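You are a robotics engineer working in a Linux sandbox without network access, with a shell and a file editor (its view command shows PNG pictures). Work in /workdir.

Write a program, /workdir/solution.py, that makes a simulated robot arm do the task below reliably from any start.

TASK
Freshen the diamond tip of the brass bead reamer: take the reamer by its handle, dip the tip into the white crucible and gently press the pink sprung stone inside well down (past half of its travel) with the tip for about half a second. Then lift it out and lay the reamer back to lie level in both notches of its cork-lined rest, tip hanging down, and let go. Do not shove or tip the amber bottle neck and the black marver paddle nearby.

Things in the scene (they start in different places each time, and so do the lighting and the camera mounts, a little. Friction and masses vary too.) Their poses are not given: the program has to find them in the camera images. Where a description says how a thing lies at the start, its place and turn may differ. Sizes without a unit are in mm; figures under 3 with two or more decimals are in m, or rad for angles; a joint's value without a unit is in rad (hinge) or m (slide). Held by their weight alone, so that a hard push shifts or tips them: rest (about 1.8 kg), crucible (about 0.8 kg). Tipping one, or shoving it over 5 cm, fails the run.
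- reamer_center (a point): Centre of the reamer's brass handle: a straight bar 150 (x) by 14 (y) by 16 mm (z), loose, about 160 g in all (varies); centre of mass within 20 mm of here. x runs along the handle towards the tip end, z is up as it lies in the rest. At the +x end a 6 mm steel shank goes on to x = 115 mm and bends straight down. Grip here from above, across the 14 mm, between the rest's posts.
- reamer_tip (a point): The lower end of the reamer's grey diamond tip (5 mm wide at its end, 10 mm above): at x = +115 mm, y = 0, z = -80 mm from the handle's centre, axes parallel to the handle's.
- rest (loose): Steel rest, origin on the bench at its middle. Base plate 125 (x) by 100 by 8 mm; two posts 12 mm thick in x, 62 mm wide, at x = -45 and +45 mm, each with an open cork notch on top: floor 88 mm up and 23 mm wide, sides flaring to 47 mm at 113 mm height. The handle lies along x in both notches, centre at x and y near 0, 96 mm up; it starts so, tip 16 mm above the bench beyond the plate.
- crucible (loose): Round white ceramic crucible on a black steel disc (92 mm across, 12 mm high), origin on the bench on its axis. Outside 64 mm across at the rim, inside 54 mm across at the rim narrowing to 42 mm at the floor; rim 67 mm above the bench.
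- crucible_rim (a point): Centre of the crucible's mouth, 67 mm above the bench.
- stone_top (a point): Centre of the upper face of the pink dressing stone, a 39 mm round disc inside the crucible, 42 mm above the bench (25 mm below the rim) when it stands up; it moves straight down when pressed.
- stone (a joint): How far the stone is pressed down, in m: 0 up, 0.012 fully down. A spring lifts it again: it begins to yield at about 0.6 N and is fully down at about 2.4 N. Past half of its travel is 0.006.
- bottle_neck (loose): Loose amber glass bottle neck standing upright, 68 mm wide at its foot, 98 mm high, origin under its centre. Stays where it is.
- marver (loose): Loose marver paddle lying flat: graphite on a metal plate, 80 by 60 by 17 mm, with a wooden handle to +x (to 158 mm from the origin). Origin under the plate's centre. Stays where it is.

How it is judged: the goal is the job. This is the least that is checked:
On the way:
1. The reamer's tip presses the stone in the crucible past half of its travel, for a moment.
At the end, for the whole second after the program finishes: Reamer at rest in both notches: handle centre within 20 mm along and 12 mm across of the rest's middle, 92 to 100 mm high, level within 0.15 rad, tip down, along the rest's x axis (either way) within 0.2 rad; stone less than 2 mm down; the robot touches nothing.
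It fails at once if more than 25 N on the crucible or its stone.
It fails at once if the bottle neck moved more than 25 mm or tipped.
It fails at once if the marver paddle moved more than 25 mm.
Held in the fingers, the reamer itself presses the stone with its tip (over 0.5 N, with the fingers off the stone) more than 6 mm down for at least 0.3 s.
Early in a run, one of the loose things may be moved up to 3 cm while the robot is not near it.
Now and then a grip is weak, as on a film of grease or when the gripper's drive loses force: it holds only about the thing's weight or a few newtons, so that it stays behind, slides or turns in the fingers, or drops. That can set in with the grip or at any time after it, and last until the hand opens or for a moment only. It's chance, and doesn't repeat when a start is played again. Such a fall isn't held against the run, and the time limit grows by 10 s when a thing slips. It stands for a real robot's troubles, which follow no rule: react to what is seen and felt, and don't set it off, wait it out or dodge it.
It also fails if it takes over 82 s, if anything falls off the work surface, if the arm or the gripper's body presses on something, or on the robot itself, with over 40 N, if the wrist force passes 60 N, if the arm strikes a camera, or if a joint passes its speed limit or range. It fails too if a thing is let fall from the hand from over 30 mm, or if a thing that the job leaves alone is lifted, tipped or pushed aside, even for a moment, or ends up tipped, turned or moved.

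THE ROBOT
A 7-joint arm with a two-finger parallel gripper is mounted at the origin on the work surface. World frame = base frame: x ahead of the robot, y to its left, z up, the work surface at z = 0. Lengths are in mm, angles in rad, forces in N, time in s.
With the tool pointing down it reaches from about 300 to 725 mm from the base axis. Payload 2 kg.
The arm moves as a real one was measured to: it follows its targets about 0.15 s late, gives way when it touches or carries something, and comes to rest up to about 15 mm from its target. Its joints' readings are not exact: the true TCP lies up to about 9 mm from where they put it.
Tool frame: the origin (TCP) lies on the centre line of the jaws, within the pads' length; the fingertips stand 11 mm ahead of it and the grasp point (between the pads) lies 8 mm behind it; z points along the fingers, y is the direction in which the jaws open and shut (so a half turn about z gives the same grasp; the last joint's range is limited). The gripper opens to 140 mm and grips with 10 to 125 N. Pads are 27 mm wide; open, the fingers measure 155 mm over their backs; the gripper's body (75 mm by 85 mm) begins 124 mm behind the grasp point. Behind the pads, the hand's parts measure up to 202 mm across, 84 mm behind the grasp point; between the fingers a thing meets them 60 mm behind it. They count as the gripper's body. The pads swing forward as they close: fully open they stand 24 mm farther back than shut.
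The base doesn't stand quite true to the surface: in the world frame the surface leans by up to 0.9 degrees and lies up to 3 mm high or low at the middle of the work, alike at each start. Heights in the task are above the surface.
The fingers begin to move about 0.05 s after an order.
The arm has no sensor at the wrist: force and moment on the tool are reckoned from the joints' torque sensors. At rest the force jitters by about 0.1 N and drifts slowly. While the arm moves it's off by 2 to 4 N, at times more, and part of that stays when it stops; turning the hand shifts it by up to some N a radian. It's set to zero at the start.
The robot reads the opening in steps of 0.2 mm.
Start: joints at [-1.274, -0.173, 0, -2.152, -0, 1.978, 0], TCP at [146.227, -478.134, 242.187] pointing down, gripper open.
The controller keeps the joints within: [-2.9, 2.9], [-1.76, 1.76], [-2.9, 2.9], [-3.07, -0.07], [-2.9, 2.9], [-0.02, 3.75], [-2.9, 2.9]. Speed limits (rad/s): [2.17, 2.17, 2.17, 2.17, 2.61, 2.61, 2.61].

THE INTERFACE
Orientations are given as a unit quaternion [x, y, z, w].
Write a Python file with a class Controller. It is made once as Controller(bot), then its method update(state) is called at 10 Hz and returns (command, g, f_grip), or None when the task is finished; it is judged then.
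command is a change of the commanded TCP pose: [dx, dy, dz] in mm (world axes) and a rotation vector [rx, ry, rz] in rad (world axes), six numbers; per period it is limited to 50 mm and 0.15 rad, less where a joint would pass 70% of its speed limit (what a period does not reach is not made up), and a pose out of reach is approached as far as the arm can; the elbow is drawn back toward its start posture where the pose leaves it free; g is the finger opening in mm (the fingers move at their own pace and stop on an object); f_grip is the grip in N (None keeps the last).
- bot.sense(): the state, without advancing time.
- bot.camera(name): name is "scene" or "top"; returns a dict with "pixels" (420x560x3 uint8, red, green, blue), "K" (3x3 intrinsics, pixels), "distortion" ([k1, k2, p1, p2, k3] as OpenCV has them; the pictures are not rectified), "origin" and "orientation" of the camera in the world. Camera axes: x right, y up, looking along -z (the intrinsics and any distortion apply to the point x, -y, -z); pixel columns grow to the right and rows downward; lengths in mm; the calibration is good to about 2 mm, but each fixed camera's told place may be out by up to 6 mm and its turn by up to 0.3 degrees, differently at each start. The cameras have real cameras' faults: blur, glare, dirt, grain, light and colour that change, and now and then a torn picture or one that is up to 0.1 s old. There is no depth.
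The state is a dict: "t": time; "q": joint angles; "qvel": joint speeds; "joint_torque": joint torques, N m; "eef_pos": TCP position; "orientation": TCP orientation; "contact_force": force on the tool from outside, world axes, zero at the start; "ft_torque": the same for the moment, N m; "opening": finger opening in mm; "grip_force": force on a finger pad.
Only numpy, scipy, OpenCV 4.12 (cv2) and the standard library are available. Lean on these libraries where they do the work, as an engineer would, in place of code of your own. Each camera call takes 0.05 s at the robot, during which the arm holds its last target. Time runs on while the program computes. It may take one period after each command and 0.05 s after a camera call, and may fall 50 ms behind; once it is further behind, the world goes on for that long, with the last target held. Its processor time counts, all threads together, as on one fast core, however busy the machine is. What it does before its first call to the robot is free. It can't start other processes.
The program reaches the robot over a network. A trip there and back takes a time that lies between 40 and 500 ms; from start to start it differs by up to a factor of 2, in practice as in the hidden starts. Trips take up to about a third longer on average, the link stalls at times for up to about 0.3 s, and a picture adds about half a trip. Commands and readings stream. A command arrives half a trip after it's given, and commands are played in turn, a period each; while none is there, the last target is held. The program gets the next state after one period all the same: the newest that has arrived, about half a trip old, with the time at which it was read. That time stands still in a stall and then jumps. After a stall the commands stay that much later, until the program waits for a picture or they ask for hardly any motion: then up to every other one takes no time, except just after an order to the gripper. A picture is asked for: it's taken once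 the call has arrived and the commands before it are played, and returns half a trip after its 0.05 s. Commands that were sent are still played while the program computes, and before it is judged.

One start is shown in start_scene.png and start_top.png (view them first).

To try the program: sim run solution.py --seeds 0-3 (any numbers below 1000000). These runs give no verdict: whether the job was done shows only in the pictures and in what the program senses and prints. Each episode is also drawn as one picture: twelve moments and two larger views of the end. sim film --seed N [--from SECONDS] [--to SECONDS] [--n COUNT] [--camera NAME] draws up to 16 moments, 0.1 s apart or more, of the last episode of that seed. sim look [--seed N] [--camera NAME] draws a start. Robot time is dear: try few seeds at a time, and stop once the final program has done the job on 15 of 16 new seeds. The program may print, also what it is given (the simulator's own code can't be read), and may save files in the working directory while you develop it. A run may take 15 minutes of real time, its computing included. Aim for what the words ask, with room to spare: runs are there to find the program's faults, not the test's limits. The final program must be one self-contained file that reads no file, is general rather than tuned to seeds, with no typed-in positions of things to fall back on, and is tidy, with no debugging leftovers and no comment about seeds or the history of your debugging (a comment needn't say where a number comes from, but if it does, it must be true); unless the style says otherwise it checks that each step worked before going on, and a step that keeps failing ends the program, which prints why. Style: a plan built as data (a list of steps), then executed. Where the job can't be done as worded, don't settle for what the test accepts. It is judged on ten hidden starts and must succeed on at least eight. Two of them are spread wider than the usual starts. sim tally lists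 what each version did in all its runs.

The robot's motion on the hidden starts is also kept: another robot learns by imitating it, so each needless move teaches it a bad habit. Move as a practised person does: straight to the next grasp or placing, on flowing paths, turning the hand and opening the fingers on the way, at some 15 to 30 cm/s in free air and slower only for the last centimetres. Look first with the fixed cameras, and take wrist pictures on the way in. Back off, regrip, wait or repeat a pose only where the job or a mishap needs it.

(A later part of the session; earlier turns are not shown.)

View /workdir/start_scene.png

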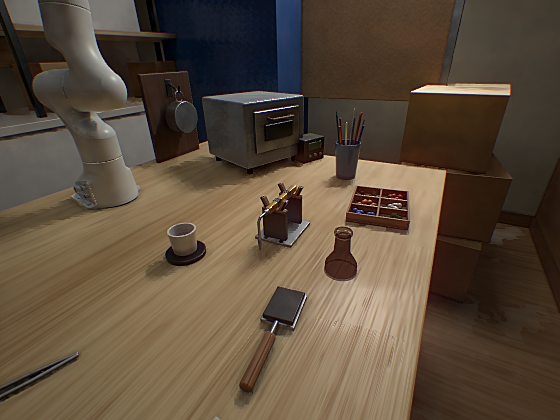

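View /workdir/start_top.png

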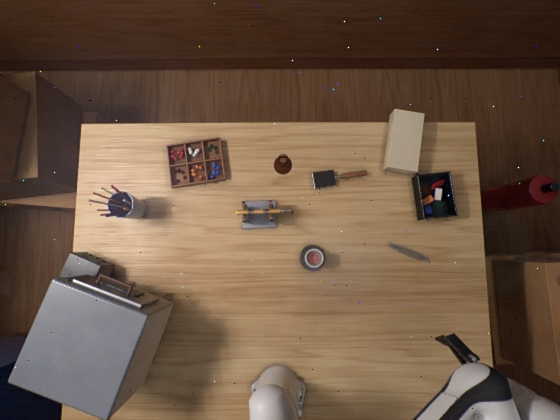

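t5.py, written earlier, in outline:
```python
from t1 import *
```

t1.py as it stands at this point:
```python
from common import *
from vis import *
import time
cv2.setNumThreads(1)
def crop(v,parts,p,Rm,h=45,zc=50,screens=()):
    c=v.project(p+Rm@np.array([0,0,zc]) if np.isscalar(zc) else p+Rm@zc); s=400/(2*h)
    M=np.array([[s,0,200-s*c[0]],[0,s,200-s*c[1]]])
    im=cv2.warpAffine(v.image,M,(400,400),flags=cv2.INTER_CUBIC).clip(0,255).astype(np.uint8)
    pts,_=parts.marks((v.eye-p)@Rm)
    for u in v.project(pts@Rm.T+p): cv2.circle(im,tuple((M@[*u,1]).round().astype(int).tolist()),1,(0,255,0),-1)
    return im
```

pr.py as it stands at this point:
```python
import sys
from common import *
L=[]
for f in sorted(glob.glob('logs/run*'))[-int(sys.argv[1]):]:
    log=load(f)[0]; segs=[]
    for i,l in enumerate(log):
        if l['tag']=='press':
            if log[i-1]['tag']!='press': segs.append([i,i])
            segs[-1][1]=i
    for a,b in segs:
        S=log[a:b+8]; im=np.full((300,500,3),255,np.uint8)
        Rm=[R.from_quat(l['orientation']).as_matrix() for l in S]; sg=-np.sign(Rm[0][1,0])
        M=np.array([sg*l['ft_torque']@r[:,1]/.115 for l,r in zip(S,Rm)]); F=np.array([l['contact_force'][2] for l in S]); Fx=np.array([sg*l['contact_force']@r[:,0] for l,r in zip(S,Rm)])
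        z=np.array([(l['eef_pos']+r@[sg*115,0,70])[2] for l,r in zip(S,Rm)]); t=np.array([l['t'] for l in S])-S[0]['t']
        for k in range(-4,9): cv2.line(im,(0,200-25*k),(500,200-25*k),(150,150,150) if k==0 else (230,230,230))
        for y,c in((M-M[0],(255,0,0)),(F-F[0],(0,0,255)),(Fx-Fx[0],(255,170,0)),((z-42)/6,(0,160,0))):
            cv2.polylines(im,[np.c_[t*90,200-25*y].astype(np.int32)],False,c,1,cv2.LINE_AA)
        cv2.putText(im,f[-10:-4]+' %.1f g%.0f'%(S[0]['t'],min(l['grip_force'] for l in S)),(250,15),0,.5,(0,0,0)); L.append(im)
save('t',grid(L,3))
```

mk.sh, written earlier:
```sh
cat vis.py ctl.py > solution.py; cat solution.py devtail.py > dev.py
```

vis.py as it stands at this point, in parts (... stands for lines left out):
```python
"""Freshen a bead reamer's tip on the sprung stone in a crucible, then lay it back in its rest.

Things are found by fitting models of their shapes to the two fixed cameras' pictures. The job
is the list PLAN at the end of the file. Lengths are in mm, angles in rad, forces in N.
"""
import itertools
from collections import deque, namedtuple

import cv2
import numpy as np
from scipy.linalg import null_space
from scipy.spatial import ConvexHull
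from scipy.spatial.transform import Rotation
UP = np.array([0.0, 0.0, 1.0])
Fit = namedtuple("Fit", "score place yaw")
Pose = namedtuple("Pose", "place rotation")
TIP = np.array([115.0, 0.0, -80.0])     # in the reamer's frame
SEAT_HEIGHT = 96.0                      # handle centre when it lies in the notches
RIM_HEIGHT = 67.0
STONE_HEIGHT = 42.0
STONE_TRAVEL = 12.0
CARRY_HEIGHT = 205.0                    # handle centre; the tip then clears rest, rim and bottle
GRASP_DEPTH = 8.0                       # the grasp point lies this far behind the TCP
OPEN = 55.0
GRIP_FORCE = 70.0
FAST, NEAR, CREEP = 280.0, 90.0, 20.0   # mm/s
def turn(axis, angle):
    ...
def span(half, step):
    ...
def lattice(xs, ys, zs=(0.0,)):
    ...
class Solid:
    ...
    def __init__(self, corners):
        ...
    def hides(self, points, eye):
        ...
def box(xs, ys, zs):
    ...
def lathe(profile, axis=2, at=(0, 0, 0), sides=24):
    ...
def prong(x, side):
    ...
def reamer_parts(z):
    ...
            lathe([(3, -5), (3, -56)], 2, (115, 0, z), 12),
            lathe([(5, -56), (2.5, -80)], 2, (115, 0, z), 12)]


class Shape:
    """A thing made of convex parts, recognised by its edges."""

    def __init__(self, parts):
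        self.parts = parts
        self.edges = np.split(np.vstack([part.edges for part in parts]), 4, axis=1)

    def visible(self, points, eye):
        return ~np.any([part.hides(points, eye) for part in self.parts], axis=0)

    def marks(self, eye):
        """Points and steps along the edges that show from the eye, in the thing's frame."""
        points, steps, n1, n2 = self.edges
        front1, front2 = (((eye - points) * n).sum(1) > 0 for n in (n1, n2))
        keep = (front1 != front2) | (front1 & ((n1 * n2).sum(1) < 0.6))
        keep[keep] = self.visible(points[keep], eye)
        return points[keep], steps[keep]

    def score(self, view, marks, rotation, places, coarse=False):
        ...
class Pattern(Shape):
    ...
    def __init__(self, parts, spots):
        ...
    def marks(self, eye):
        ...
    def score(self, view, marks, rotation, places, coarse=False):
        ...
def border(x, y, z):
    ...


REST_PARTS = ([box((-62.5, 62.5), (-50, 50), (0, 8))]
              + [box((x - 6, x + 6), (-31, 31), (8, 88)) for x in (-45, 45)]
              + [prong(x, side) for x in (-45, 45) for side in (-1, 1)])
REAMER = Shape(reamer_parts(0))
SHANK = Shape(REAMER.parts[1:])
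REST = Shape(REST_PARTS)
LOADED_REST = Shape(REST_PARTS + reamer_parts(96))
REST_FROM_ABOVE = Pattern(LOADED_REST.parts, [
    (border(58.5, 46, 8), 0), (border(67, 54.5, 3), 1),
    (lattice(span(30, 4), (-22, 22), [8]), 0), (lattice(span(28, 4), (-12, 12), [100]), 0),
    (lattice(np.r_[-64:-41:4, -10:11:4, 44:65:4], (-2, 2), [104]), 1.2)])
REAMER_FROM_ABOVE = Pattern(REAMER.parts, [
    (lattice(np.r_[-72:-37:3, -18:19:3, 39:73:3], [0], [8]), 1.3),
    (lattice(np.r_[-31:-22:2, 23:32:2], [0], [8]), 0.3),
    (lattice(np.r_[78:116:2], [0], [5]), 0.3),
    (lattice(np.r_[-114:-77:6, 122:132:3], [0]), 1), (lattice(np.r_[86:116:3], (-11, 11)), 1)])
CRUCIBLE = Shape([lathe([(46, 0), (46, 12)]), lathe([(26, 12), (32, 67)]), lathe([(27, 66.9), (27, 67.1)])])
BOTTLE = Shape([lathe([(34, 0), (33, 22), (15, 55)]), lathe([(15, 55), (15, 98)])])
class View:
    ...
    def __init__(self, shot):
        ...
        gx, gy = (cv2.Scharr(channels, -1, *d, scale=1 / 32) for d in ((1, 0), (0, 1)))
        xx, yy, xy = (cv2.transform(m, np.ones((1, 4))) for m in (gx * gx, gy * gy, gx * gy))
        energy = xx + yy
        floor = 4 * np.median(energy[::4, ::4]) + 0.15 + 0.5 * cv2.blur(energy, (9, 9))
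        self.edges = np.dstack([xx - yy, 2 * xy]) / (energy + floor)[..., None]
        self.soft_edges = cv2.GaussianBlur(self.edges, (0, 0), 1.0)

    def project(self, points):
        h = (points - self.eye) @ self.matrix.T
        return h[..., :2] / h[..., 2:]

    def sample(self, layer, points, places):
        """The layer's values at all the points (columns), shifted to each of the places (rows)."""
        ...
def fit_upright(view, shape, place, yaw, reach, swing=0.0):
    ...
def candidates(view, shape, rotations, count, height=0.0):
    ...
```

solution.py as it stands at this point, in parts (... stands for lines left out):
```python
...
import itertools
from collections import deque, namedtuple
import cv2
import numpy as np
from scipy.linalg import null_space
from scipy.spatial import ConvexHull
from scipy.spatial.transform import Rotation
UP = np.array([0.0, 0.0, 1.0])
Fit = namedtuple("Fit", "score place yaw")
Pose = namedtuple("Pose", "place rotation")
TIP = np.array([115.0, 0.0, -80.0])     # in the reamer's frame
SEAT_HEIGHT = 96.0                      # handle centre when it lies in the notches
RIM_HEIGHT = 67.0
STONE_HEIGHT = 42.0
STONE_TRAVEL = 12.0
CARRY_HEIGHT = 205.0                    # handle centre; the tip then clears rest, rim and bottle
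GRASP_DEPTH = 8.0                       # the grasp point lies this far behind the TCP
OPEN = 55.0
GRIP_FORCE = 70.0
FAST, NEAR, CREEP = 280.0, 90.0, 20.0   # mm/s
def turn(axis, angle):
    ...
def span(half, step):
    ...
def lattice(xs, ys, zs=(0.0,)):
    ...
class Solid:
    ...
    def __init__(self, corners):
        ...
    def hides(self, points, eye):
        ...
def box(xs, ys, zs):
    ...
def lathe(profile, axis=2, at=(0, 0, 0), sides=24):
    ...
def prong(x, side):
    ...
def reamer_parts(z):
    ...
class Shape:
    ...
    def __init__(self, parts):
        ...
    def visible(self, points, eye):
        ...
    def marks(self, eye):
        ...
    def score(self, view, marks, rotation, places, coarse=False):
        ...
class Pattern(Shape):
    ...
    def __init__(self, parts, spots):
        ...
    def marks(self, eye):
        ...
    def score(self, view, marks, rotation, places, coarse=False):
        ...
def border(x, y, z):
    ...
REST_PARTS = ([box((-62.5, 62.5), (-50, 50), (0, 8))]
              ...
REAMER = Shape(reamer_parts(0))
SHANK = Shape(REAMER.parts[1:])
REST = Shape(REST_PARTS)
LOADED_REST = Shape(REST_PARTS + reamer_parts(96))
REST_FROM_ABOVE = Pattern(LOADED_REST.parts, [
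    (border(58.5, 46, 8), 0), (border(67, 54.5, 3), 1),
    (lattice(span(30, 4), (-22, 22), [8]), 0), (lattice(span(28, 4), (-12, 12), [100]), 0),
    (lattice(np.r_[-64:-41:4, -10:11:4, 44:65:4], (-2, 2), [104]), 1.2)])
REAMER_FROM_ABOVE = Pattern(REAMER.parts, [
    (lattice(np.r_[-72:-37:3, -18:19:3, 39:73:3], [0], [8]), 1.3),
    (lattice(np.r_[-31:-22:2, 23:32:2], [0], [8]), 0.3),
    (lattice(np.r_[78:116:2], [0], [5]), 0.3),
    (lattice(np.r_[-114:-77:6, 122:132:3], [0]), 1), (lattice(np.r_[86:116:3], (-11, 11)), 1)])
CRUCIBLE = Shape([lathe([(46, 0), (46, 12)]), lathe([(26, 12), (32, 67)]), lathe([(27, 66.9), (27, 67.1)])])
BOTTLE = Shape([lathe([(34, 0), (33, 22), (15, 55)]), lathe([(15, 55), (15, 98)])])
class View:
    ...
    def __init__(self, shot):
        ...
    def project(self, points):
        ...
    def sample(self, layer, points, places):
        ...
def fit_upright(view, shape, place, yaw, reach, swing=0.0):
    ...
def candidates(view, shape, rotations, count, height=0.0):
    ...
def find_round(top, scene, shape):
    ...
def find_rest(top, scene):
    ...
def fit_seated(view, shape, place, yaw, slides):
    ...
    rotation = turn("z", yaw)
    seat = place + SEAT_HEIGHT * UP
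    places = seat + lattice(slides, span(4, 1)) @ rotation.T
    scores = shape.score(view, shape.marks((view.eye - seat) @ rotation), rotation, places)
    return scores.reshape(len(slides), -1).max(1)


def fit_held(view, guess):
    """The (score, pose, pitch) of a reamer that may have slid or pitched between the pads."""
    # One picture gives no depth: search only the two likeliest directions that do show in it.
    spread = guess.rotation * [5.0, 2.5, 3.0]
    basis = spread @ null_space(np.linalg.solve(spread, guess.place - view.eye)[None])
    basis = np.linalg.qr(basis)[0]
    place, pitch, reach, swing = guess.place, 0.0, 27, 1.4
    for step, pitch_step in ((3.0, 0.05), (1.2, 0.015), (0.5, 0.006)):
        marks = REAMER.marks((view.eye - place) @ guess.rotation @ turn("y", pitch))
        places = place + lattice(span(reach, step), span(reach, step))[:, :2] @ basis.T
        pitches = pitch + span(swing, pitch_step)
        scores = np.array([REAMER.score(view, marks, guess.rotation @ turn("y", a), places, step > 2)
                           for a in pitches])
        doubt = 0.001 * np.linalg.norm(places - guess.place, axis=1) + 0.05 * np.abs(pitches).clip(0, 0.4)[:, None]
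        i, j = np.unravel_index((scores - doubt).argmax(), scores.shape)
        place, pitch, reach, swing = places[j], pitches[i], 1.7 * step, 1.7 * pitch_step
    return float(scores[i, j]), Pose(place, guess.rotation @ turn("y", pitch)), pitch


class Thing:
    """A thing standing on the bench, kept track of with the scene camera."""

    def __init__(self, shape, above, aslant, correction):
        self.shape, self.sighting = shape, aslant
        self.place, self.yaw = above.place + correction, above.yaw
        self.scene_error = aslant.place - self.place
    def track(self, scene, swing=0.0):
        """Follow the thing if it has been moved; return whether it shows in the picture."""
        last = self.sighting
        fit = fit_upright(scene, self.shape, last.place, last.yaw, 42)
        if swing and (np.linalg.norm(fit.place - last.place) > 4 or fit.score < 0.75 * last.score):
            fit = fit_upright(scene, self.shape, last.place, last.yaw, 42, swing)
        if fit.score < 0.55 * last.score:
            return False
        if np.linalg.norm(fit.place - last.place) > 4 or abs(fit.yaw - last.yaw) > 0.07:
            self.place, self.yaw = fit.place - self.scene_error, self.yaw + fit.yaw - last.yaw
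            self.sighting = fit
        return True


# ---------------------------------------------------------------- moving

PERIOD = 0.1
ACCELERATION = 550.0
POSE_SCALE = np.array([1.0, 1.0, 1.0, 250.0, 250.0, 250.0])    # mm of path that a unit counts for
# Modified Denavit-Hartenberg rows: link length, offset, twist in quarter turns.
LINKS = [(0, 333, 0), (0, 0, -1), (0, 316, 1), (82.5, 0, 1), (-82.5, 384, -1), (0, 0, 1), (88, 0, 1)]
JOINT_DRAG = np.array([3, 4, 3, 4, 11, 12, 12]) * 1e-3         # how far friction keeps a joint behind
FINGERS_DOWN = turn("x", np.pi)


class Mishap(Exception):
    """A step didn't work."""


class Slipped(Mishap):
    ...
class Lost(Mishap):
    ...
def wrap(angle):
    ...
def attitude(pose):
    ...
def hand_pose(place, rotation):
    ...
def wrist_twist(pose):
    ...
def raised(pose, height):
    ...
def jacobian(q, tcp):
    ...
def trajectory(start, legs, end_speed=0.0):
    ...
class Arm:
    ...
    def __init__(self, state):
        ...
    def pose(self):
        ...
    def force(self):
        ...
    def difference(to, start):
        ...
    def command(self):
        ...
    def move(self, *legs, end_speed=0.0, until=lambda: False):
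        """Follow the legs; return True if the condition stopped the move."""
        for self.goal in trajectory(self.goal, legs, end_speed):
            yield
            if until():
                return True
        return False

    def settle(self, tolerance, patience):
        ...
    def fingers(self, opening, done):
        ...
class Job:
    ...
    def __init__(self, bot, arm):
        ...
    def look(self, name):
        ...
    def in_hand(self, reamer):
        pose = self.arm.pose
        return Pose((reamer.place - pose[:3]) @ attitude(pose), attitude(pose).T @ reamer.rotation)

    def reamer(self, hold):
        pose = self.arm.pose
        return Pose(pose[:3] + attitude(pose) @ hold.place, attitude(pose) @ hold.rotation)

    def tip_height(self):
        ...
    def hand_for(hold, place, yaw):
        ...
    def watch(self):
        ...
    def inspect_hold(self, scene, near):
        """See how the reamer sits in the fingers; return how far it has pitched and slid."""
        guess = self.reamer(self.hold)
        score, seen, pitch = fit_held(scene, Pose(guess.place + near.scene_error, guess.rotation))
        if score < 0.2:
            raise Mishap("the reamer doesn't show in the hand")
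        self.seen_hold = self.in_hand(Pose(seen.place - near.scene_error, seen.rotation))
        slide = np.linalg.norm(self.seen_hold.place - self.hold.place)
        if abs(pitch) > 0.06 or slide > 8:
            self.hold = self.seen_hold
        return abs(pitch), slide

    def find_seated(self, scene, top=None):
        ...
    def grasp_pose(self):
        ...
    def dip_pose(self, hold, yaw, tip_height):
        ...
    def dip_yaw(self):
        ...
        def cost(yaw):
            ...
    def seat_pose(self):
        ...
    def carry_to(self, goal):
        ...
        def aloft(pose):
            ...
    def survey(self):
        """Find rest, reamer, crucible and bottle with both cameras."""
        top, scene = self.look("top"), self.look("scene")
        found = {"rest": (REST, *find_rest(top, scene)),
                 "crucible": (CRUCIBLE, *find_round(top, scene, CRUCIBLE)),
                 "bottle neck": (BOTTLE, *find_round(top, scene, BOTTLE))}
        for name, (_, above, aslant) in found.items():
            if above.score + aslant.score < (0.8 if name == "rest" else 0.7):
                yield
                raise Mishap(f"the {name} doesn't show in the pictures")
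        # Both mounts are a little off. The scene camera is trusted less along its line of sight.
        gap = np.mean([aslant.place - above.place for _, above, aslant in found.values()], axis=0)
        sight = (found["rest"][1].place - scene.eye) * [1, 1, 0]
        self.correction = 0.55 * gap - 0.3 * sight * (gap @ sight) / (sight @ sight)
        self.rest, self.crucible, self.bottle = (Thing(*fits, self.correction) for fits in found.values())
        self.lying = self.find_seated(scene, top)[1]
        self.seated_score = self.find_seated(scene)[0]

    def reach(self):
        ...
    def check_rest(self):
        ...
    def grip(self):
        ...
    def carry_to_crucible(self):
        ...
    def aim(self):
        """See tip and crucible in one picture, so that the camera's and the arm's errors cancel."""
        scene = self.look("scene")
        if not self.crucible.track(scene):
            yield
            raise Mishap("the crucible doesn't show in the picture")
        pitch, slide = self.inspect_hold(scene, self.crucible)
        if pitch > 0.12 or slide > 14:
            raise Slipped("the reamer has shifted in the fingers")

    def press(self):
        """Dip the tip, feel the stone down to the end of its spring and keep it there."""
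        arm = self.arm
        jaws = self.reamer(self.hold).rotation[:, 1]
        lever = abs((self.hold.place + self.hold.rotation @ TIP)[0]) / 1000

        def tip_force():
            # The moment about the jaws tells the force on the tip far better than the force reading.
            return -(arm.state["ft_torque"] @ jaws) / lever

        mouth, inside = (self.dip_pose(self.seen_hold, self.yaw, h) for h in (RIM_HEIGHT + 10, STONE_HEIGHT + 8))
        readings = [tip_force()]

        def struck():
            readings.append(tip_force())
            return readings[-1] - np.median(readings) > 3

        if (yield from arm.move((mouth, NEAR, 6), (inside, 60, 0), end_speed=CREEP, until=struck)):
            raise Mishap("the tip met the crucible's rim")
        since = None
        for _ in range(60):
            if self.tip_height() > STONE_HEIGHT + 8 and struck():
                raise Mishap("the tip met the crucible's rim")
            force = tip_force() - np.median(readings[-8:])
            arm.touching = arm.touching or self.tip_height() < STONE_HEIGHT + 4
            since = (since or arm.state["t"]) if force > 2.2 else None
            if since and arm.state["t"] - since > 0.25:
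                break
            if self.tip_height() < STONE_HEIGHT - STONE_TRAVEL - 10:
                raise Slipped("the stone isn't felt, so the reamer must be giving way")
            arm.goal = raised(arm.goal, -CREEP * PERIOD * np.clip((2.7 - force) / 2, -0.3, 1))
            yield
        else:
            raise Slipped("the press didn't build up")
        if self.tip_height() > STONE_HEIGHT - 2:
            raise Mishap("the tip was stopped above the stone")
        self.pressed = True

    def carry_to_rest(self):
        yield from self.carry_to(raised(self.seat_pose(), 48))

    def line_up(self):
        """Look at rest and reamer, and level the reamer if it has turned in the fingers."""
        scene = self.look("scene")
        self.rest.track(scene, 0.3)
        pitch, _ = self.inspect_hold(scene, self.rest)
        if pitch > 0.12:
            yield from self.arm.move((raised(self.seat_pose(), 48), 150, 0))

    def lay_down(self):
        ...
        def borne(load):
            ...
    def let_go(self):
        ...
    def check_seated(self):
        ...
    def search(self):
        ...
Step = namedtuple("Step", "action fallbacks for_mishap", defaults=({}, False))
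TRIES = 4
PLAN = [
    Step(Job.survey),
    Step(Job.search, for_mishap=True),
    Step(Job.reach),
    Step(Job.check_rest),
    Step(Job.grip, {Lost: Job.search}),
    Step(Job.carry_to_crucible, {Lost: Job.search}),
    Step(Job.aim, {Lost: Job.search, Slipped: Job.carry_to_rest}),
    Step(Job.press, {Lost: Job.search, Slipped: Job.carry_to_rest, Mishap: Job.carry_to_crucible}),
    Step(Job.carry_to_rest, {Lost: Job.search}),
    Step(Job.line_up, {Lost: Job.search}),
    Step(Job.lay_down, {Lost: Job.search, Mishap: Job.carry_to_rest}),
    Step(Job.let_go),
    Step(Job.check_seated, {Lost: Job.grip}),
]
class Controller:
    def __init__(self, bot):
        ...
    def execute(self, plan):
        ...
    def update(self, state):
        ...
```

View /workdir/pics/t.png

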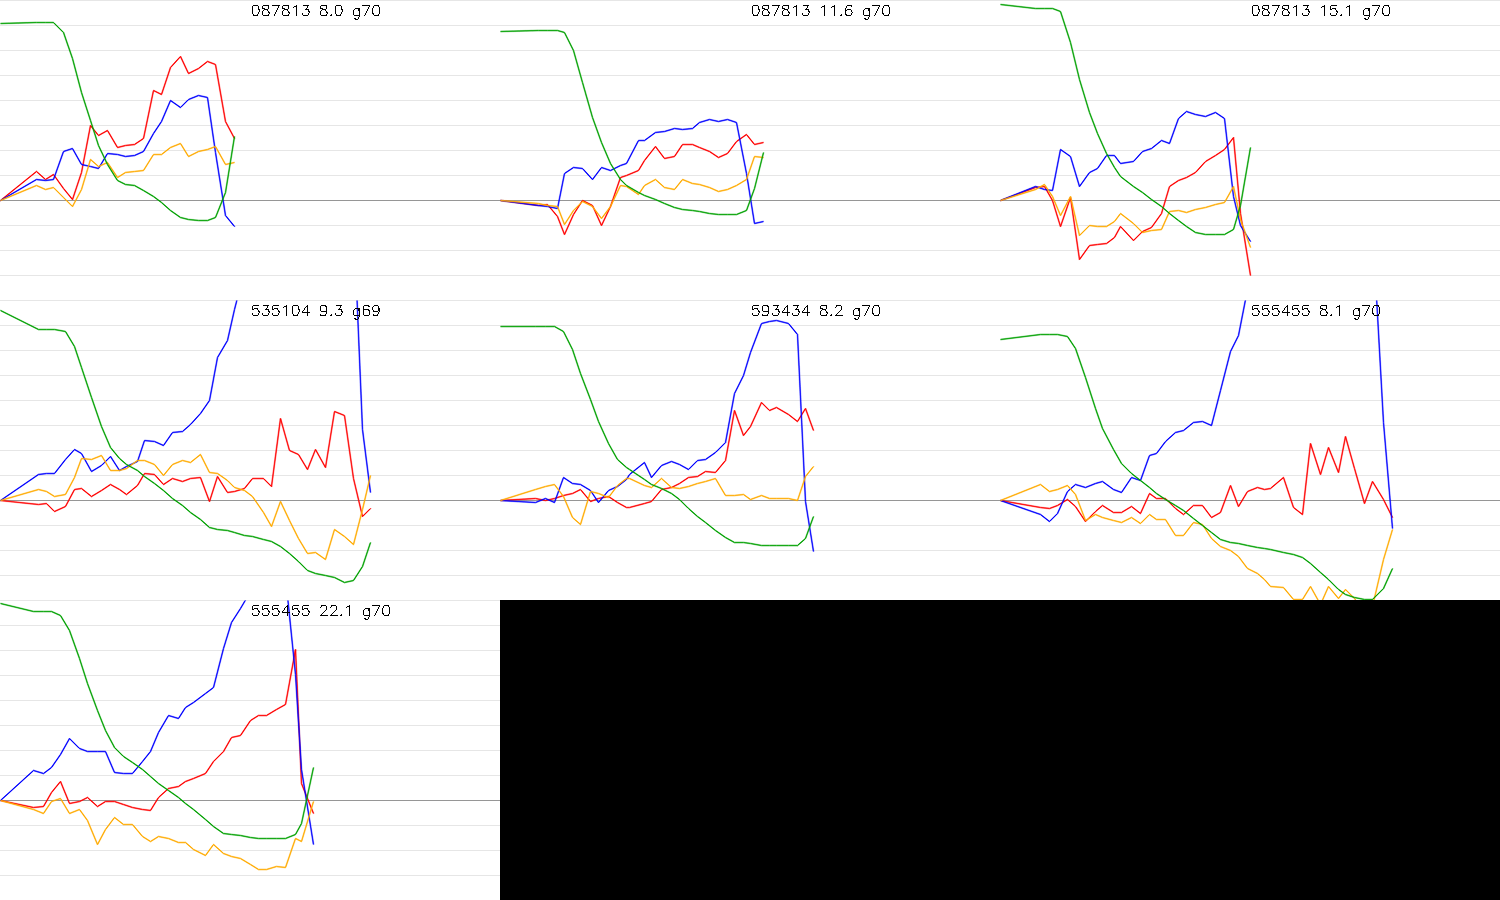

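```bash
cd /workdir; cat > t7.py <<'E'
from t5 import *
W=np.r_[1,1,1,250,250,250];A=[];b=[]
for f in sorted(glob.glob('logs/exp*')):
    log,shots=pickle.load(open(f,'rb')); s=np.zeros(7)
    for i in range(8,len(log)):
        l=log[i]; s=np.clip(s+(l['q']-log[i-1]['q'])/.001,-1,1)
        c=lambda j:log[j]['ref']+log[j]['bias']
        if np.linalg.norm(c(i-2)-c(i-6))>6 or l['tag'] in('close','lay','open','out','hover','int') or (l['tag']=='press' and l['contact_force'][2]>1.2): continue
        e=np.r_[l['eef_pos']-c(i-4),(R.from_quat(l['orientation'])*R.from_quat(l['rot']).inv()).as_rotvec()]
        J=jac(l['q'],l['eef_pos'])[0]; print(l['tag'],s,(np.linalg.solve(J[:,[0,1,3,4,5,6]],e)*1e3).round()) if i%2 else 0
E
python3 t7.py
python3 - <<'E'
s=open('vis.py').read()
s=s.replace("REST = Shape(REST_PARTS)","HELD_REAMER = Shape([box(xs, (-6, 6), (-7.5, 7.5)) for xs in ((-75, -16), (16, 75))] + SHANK.parts, creases=False)\nREST = Shape(REST_PARTS)")
s=s.replace("def __init__(self, parts):\n        self.parts = parts","def __init__(self, parts, creases=True):\n        self.parts, self.creases = parts, creases")
s=s.replace("(front1 & ((n1","(self.creases & front1 & ((n1")
s=s.replace('''    def project(self, points):''','''    def foreground(self, background, hand):
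        """This view without the edges that the background has too, or that lie on the hand's corners' hull."""
        old = (self.edges * background.edges).sum(2) / ((self.edges ** 2).sum(2) + 1e-4)
        keep = 1 - 0.8 * old.clip(0, 1)
        cv2.fillConvexPoly(keep, cv2.convexHull(self.project(hand).round().astype(np.int32)), 0.0)
        view = copy.copy(self)
        view.edges = self.edges * keep[..., None]
        view.soft_edges = cv2.GaussianBlur(view.edges, (0, 0), 1.0)
        return view

    def project(self, points):''').replace("import itertools","import copy\nimport itertools")
open('vis.py','w').write(s)
s=open('ctl.py').read()
a=s.index('def fit_held');b=s.index('class Thing')
s=s[:a]+s[a:b].replace('REAMER','HELD_REAMER')+s[b:]
s=s.replace('''        score, seen, pitch = fit_held(scene,''','''        pose = self.arm.pose
        scene = scene.foreground(self.background, pose[:3] + near.scene_error + HAND @ attitude(pose).T)
        score, seen, pitch = fit_held(scene,''')
s=s.replace("        self.lying = self.find_seated(scene, top)[1]","        self.background = scene\n        self.lying = self.find_seated(scene, top)[1]")
s=s.replace('FINGERS_DOWN = turn("x", np.pi)','''FINGERS_DOWN = turn("x", np.pi)
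HAND = np.vstack([lattice((-x, x), (-y, y), [z]) for x, y, z in ((15, 16, -13), (21, 38, 50), (38, 66, 200))])''')
open('ctl.py','w').write(s)
E
sh mk.sh; cat > t8.py <<'E'
from t1 import *
from solution import *
import sys
np.set_printoptions(precision=1,suppress=True)
L=[]
for f in sorted(glob.glob('logs/run*'))[-int(sys.argv[1]):]:
    log,sh,fits=load(f); B=View(sh[1][2])
    for i,g,r in fits[:1]+[x for x in fits if sh[x[0]][0]!='aim'][:2]:
        g=Pose(*g); st=sh[i][3]; H=R.from_quat(st['orientation']).as_matrix()@FINGERS_DOWN
        v=View(sh[i][2]).foreground(B,g.place-H@[0,0,10]+HAND@H.T); t=time.process_time()
        sc,p,a=fit_held(v,g); t=time.process_time()-t
        far=Pose(g.place,g.rotation@turn('z',1.5))
        print(f[-10:],sh[i][0],'%.2f'%sc,(p.place-g.place)@g.rotation,'%.3f  false %.2f t %.2f'%(a,fit_held(v,far)[0],t))
        L.append(crop(v,HELD_REAMER,p.place,p.rotation,55,np.array([30,0,-25])))
save('t',grid(L[:12],4))
E
OPENBLAS_NUM_THREADS=1 python3 t8.py 4
```

View /workdir/pics/t.png

```text
down [ 1.  -1.  -1.   1.   1.   0.7  1. ] [  4.  12.   5. -22.  14.   5.]
down [ 1.  -1.  -1.   1.   1.   0.7  1. ] [  2.  17.   8. -23.  15.   5.]
down [ 1.    1.   -1.   -1.    1.    1.    0.99] [  2.  12.  22. -13. -39.  -2.]
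down [ 1.  1. -1. -1.  1.  1.  1.] [  2.  12.  22. -16. -39.   0.]
lift [ 1.    0.99 -1.    1.    1.    1.    1.  ] [ -0.  -1.   5. -25. -17.  14.]
carry [ 1. -1. -1.  1.  1. -1.  1.] [  3.   9.  -2. -26.  18.  28.]
carry [-1.    1.   -0.47  1.    1.   -1.   -1.  ] [  3.  -5. -19. -30.  29.  30.]
carry [-1.    1.    0.58  1.    1.   -1.   -1.  ] [  4.  -5. -18. -30.  27.  30.]
carry [-1.  1.  1.  1.  1. -1. -1.] [  4.  -0. -14. -29.  27.  29.]
dip [-1.  1.  1.  1.  1. -1. -1.] [  4.   8.  -6. -26.  25.  27.]
dip [-1. -1.  1.  1.  1. -1. -1.] [  3.  12.   1. -23.  19.  25.]
press [-1.  1.  1. -1.  1.  1. -1.] [  3.   9.  22. -19. -41.  22.]
press [-1.  1.  1. -1.  1.  1. -1.] [  3.   9.  22. -18. -41.  21.]
press [-1.  1.  1. -1.  1.  1. -1.] [  3.   9.  22. -18. -41.  21.]
down [ 1. -1. -1.  1.  1. -1.  1.] [  5.  15.   8. -23.  10.  15.]
down [ 1. -1. -1.  1.  1. -1.  1.] [  3.  20.  12. -26.  11.  15.]
down [ 1.  1. -1. -1.  1.  1.  1.] [  2.  12.  22.  -8. -40.   3.]
down [ 1.  1. -1. -1.  1.  1.  1.] [  2.  13.  22. -12. -39.   6.]
lift [ 1.    1.   -1.    1.    1.    1.    0.99] [  3.  -2.   4. -22. -25.  21.]
carry [ 1.   -1.   -1.    0.99  1.   -1.   -1.  ] [  3.  10.  -1. -26.  17.  29.]
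carry [-1.   -1.   -0.93 -1.    1.   -1.   -1.  ] [  3.  10.  11. -28. -24.  30.]
carry [-1. -1.  1. -1.  1. -1. -1.] [  5.  10.  11. -28. -24.  30.]
carry [-1. -1.  1. -1.  1. -1. -1.] [  4.  11.  10. -27. -23.  29.]
dip [-1. -1.  1. -1.  1. -1. -1.] [  4.  12.   9. -27. -20.  28.]
dip [-1.   -1.    1.    0.68  1.   -1.   -1.  ] [  4.  13.   9. -27. -17.  28.]
press [-1.  1.  1. -1.  1.  1. -1.] [  8.  -5.  25. -29. -52.  30.]
press [-1.  1.  1. -1.  1.  1. -1.] [  2.   9.  16. -30. -31.  27.]
press [-1.    1.    1.   -1.    1.    1.   -0.99] [  3.  12.  18. -30. -30.  27.]
press [-1.    1.    1.   -1.    1.    1.   -0.99] [  3.   9.  20. -29. -34.  27.]
press [-1.  1.  1. -1.  1.  1. -1.] [  3.   8.  19. -30. -33.  27.]
press [-1.    1.    1.   -1.    1.    1.   -0.99] [  2.  10.  20. -30. -32.  27.]
press [-1.  1.  1. -1.  1.  1. -1.] [  2.   9.  20. -30. -32.  27.]
press [-1.  1.  1. -1.  1.  1. -1.] [  2.   9.  20. -30. -32.  26.]
press [-1.    1.    1.   -1.    0.99  1.   -1.  ] [  1.   8.  21. -30. -34.  26.]
press [-1.    1.    1.   -1.    0.99  1.   -1.  ] [  1.   6.  21. -30. -35.  26.]
087813.pkl aim 0.24 [-0.5  0.1  0. ] -0.027  false 0.06 t 0.02
087813.pkl line_up 0.29 [ 0.2 -1.6  4.1] -0.006  false 0.10 t 0.02
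535104.pkl aim 0.34 [-0.5  3.6 -5.7] -0.006  false 0.08 t 0.02
535104.pkl line_up 0.05 [ 2.5 -1.1 -2.6] 0.003  false 0.03 t 0.02
535104.pkl line_up 0.26 [ 14.9  10.8 -25.8] 0.000  false 0.11 t 0.02
593434.pkl aim 0.34 [ 1.6  0.3 -1.4] 0.015  false 0.09 t 0.02
593434.pkl line_up 0.28 [-1.6 -0.2  1.4] -0.003  false 0.08 t 0.02
555455.pkl aim 0.24 [ 3.7  0.5 -3.3] -0.036  false 0.05 t 0.02
555455.pkl line_up 0.26 [-0.6 -0.6  1.5] -0.100  false 0.06 t 0.02
555455.pkl line_up 0.26 [ 2.5 -0.8 -0.5] -0.036  false 0.06 t 0.02
```

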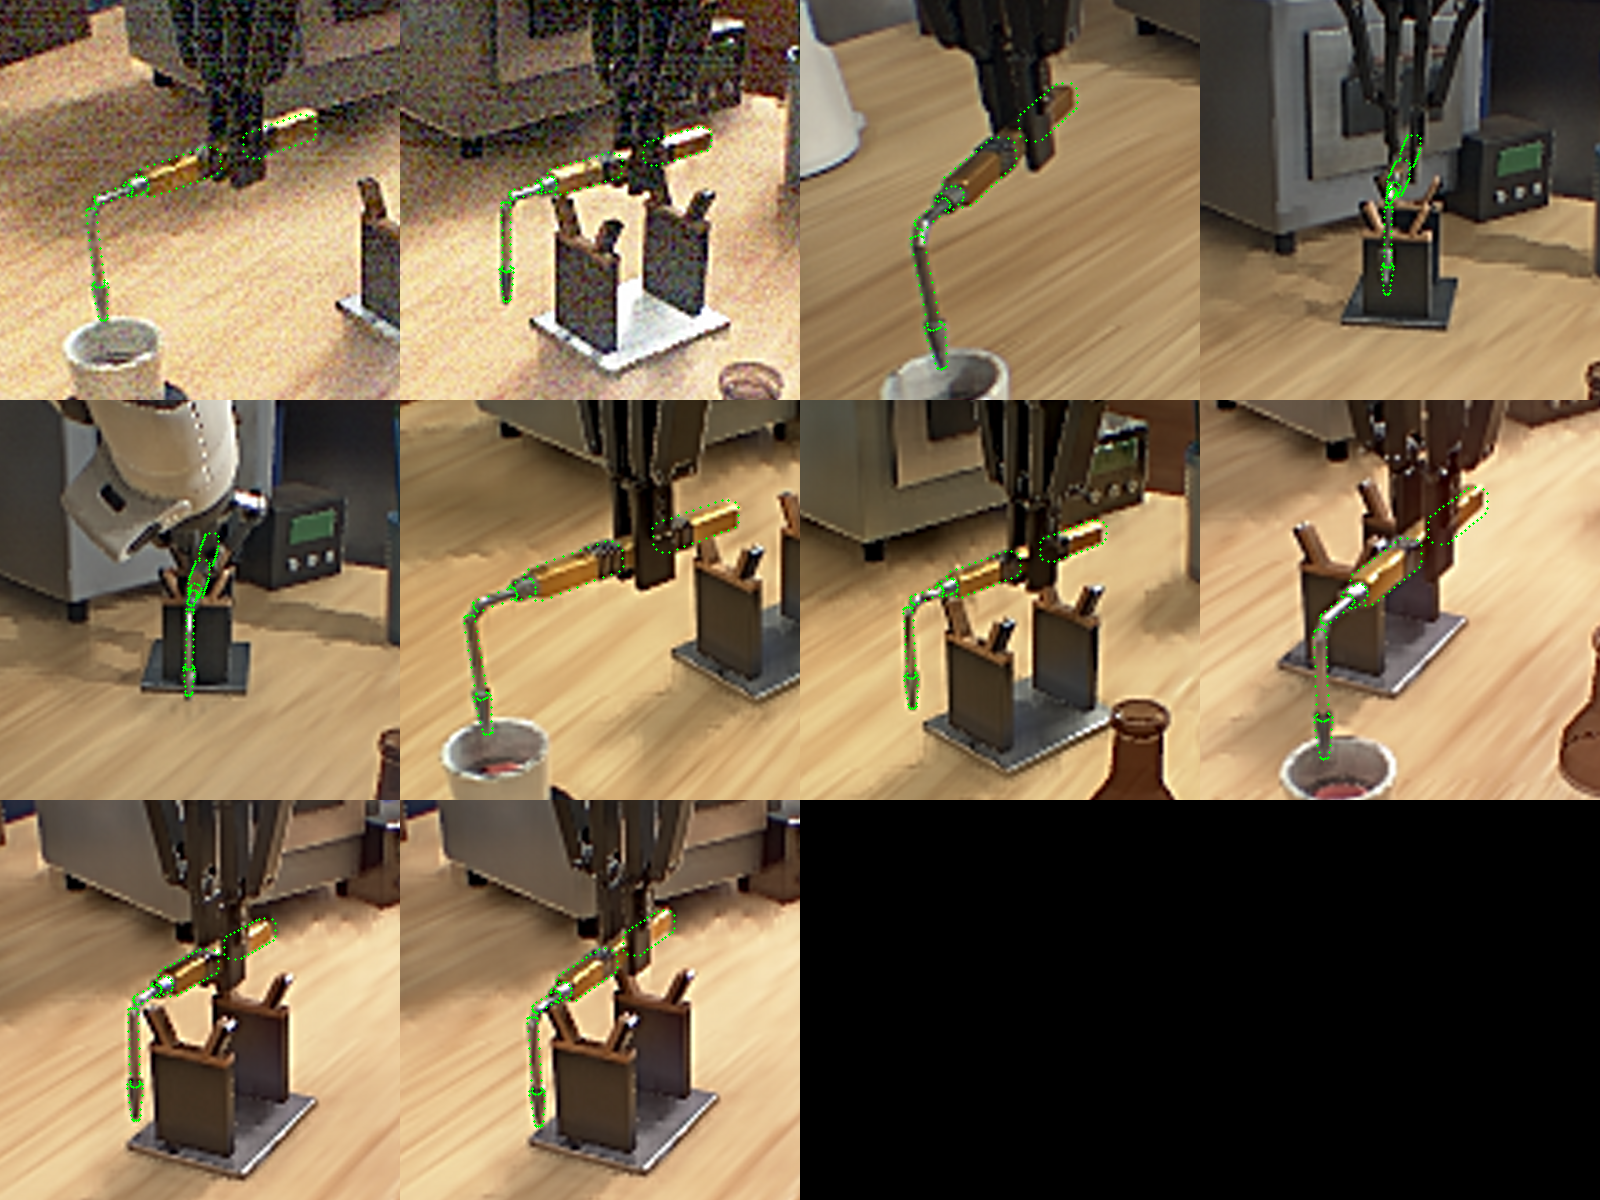

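```bash
cd /workdir; cat > ed.py <<'E'
class Ed:
    def __init__(s,f): s.f=f; s.s=open(f).read()
    def r(s,a,b):
        assert s.s.count(a)==1,(s.s.count(a),a); s.s=s.s.replace(a,b)
    def between(s,a,b,new):
        i=s.s.index(a); j=s.s.index(b,i); s.s=s.s[:i]+new+s.s[j:]
    def w(s): open(s.f,'w').write(s.s)
E
python3 - <<'E'
from ed import Ed
e=Ed('ctl.py')
e.r("[3, 4, 3, 4, 11, 12, 12]) * 1e-3 ","[2, 3, 2, 14, 22, 28, 20]) * 1e-3")
e.between("    def press(self)","    def carry_to_rest",'''    def press(self):
        """Dip the tip and feel the stone down to the end of its spring.

        The arm's lag keeps it there for about half a second after the next step has begun.
        """
        arm = self.arm
        mouth, inside = (self.dip_pose(self.seen_hold, self.yaw, h) for h in (RIM_HEIGHT + 10, STONE_HEIGHT + 6))
        free = []

        def load():
            if self.tip_height() > STONE_HEIGHT + 4 or not free:
                free.append(arm.force[2])
            return arm.force[2] - np.median(free[-7:])

        yield from arm.move((mouth, NEAR, 6), (inside, 60, 0), end_speed=CREEP, until=lambda: load() > 5)
        felt = set()
        for _ in range(60):
            force, depth = load(), STONE_HEIGHT - self.tip_height()
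            arm.touching = depth > -4
            if force > 5 and depth < 2:
                raise Mishap("the tip was stopped above the stone")
            if depth > STONE_TRAVEL + 10:
                raise Slipped("the stone isn't felt, so the reamer must be giving way")
            felt = felt | {arm.state["t"]} if force > (2.6 if depth > 8 else 4) else set()
            if len(felt) == 2:
                self.pressed = True
                return
            arm.goal = raised(arm.goal, -CREEP * PERIOD * (0 if felt else np.clip((3.2 - force) / 2.2, 0.3, 1)))
            yield
        raise Slipped("the press didn't build up")

''')
e.r('''return how far it has pitched and slid."""''','''return whether it shows."""''')
e.r('''        if score < 0.2:
            raise Mishap("the reamer doesn't show in the hand")
''','''        if score < 0.14:
            return False
''')
e.r("slide > 8:","slide > 10:")
e.r("        return abs(pitch), slide\n","        return True\n")
e.r('''        pitch, slide = self.inspect_hold(scene, self.crucible)
        if pitch > 0.12 or slide > 14:
            raise Slipped("the reamer has shifted in the fingers")''','''        if not self.inspect_hold(scene, self.crucible):
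            raise Mishap("the reamer doesn't show in the hand")
        if abs(self.hold.rotation[2, 0]) > 0.15:
            raise Slipped("the reamer has turned in the fingers")''')
e.r('''        pitch, _ = self.inspect_hold(scene, self.rest)
        if pitch > 0.12:
''','''        self.inspect_hold(scene, self.rest)
        if abs(self.reamer(self.hold).rotation[2, 0]) > 0.12:
''')
e.w()
E
sh mk.sh; sim run dev.py --seeds 0-9 | grep -v -e printed -e drawn; python3 pr.py 10
```

View /workdir/pics/t.png

```text
seed 0: ran (18.13 s, 0.53 s of it while the program computed)
  peaks (forces smoothed over 0.04 s; joint_speed as a share of its limit): {'wrist_N': 4.88, 'joint_speed': 0.39}
    logs/run1799219074501077517.pkl
     seated 0.40 slide 5 yaw -1.96; seated 0.35 slide 5 yaw -1.96; track cruc True [  3.4 -17.6   0. ] 0.000 t 4.525
     hold [ 0.49 -2.57  8.55] t 6.725
     held 0.39 [ 2.9  -1.11  2.81] pitch -0.009
     pressed tip [ 0.15  0.62 33.38] t 11.4333
     held 0.29 [ 1.24 -1.8   4.26] pitch 0.000
     laid [-1.51  1.05 95.64] t 15.45
     seated 0.32 slide 3 yaw -1.96;Done: the stone was pressed and the reamer lies in its rest.
seed 1: ran (37.21 s, 0.61 s of it while the program computed)
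  peaks (forces smoothed over 0.04 s; joint_speed as a share of its limit): {'wrist_N': 8.27, 'joint_speed': 0.45}
    logs/run1799219074482556114.pkl
     seated 0.43 slide -5 yaw -1.21; seated 0.30 slide -8 yaw -1.21; track cruc True [ 22.8 -10.    0. ] 0.000 t 4.8667
     hold [-0.95 -1.74 12.31] t 6.375
     held 0.33 [-0.41  3.63 -5.63] pitch -0.015
     pressed tip [ 0.39  2.17 30.96] t 11.8167
     held 0.08 [ 1.8  -1.3  -1.65] pitch -0.072
     laid [-2.28  0.58 96.08] t 16.725
     seated 0.25 slide 22 yaw -1.21;18.1 s, check_seated: the reamer lies too far along the rest
     hold [-0.37 -1.04  6.99] t 19.7917
    20.5 s, carry_to_crucible: the reamer slipped out of the fingers
     seated 0.26 slide 22 yaw -1.21; hold [ 0.31 -1.63  8.21] t 23.1083
     held 0.32 [-12.62   7.04  -1.39] pitch -0.012
     pressed tip [ 1.02  1.4  34.42] t 29.2333
     held 0.12 [ 5.4  -8.34 -2.65] pitch 0.051
     laid [-2.49 -5.42 94.34] t 34.4833
     seated 0.28 slide -14 yaw -1.21;Done: the stone was pressed and the reamer lies in its rest.
seed 2: ran (18.03 s, 0.51 s of it while the program computed)
  peaks (forces smoothed over 0.04 s; joint_speed as a share of its limit): {'wrist_N': 4.76, 'joint_speed': 0.38}
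    logs/run1799219074489987179.pkl
     seated 0.43 slide 1 yaw -1.89; seated 0.35 slide 1 yaw -1.89; track cruc True [14.6 10.2  0. ] 0.000 t 4.5917
     hold [ 0.47 -2.42  8.72] t 6.7833
     held 0.39 [ 1.9   0.66 -2.53] pitch 0.065
     pressed tip [-0.72 -2.6  32.16] t 11.4
     held 0.26 [-1.18 -0.73  2.71] pitch -0.012
     laid [-2.07 -0.1  95.08] t 15.35
     seated 0.33 slide -1 yaw -1.89;Done: the stone was pressed and the reamer lies in its rest.
seed 3: ran (17.11 s, 0.5 s of it while the program computed)
  peaks (forces smoothed over 0.04 s; joint_speed as a share of its limit): {'wrist_N': 5.59, 'joint_speed': 0.33}
    logs/run1799219074480874213.pkl
     seated 0.38 slide -7 yaw -1.50; seated 0.27 slide -12 yaw -1.50; track cruc True [20.2 -7.4  0. ] 0.000 t 4.2667
     hold [-0.03 -0.55 10.61] t 5.675
     held 0.28 [ 2.71  0.16 -2.07] pitch -0.030
     pressed tip [-0.89 -0.47 33.56] t 10.3333
     held 0.24 [ 0.43 -0.24  0.08] pitch -0.038
     laid [ 0.43  0.88 96.08] t 14.2083
     seated 0.28 slide -3 yaw -1.50;Done: the stone was pressed and the reamer lies in its rest.
seed 4: ran (17.07 s, 0.47 s of it while the program computed)
  peaks (forces smoothed over 0.04 s; joint_speed as a share of its limit): {'wrist_N': 6.71, 'joint_speed': 0.39}
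    logs/run1799219087472069335.pkl
     seated 0.45 slide -1 yaw -1.92; seated 0.38 slide -1 yaw -1.92; track cruc True [18.  -8.6  0. ] 0.000 t 4.3083
     hold [-1.   -3.58 10.77] t 5.7167
     held 0.18 [ 3.14 -1.73  1.05] pitch -0.006
     pressed tip [-1.87 -2.25 35.74] t 10.5667
     held 0.35 [ 3.68 -2.31  4.23] pitch 0.000
     laid [-0.5   0.33 96.11] t 14.4333
     seated 0.30 slide 4 yaw -1.92;Done: the stone was pressed and the reamer lies in its rest.
seed 5: ran (18.57 s, 0.54 s of it while the program computed)
  peaks (forces smoothed over 0.04 s; joint_speed as a share of its limit): {'wrist_N': 4.47, 'joint_speed': 0.35}
    logs/run1799219089349584318.pkl
     seated 0.37 slide -9 yaw -1.75; seated 0.23 slide -11 yaw -1.75; track rest True [-3.8  4.6  0. ] 0.020 t 4.5167
     hold [-0.21 -4.16  8.54] t 6.7667
     track cruc True [-26.6  11.2   0. ] 0.000 t 9.175
     held 0.32 [ 4.93 -0.93 -0.16] pitch -0.002
     pressed tip [-1.02  0.56 32.86] t 11.8333
     track rest True [ 3.4 -4.   0. ] -0.020 t 14.275
     held 0.30 [ 3.48 -1.36  0.11] pitch -0.041
     laid [-2.5   1.01 95.86] t 15.8583
     seated 0.21 slide 6 yaw -1.75;Done: the stone was pressed and the reamer lies in its rest.
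seed 6: ran (17.76 s, 0.48 s of it while the program computed)
  peaks (forces smoothed over 0.04 s; joint_speed as a share of its limit): {'wrist_N': 7.96, 'joint_speed': 0.35}
    logs/run1799219089333868817.pkl
     seated 0.44 slide 7 yaw -1.67; seated 0.37 slide 8 yaw -1.67; track cruc True [23.6 -2.6  0. ] 0.000 t 4.45
     hold [ 0.56 -1.65 11.13] t 5.85
     held 0.26 [ 1.39  0.57 -1.88] pitch 0.068
     pressed tip [-0.63  0.24 30.43] t 10.4833
     held 0.21 [ 1.91 -2.08  3.16] pitch -0.035
     laid [-0.53 -0.71 95.88] t 14.8333
     seated 0.34 slide -1 yaw -1.67;Done: the stone was pressed and the reamer lies in its rest.
seed 7: ran (18.85 s, 0.47 s of it while the program computed)
  peaks (forces smoothed over 0.04 s; joint_speed as a share of its limit): {'wrist_N': 6.17, 'joint_speed': 0.39}
    logs/run1799219101042109131.pkl
     seated 0.43 slide -4 yaw -1.79; seated 0.31 slide 0 yaw -1.79; track cruc True [-14.2  -8.2   0. ] 0.000 t 4.8167
     hold [-1.07 -1.95 12.67] t 6.2167
     held 0.43 [-1.22  1.02 -2.45] pitch 0.000
     pressed tip [-0.76  3.57 31.11] t 11.35
     held 0.22 [ 3.45 -2.01  2.31] pitch -0.011
     laid [-3.52 -1.93 96.45] t 16.0833
     seated 0.33 slide 5 yaw -1.79;Done: the stone was pressed and the reamer lies in its rest.
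seed 8: ran (19.34 s, 0.49 s of it while the program computed)
  peaks (forces smoothed over 0.04 s; joint_speed as a share of its limit): {'wrist_N': 5.91, 'joint_speed': 0.36}
    logs/run1799219103462581822.pkl
     seated 0.44 slide 3 yaw -1.35; seated 0.34 slide 2 yaw -1.35; track cruc True [15.  3.  0.] 0.000 t 4.6833
     hold [-1.55 -0.59 11.64] t 6.0833
     held 0.32 [ 0.89  1.78 -4.94] pitch -0.006
     pressed tip [ 0.98  1.15 28.01] t 11.95
     held 0.18 [-3.17  1.38  1.81] pitch 0.024
     laid [-3.17  0.41 95.94] t 16.6583
     seated 0.32 slide 0 yaw -1.35;Done: the stone was pressed and the reamer lies in its rest.
seed 9: ran (18.18 s, 0.51 s of it while the program computed)
  peaks (forces smoothed over 0.04 s; joint_speed as a share of its limit): {'wrist_N': 4.91, 'joint_speed': 0.32}
    logs/run1799219103636487007.pkl
     seated 0.36 slide 2 yaw -1.33; seated 0.33 slide -5 yaw -1.33; track cruc True [18.8  7.8  0. ] 0.000 t 4.3333
     hold [-0.49 -1.16 12.06] t 5.9333
     held 0.31 [ 2.66 -0.39 -0.68] pitch -0.006
     pressed tip [-0.17  1.69 31.41] t 11.0
     held 0.14 [-2.65  2.47  0.39] pitch -0.023
     laid [-2.47  1.46 95.69] t 15.5417
     seated 0.33 slide -5 yaw -1.33;Done: the stone was pressed and the reamer lies in its rest.
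10 run
```

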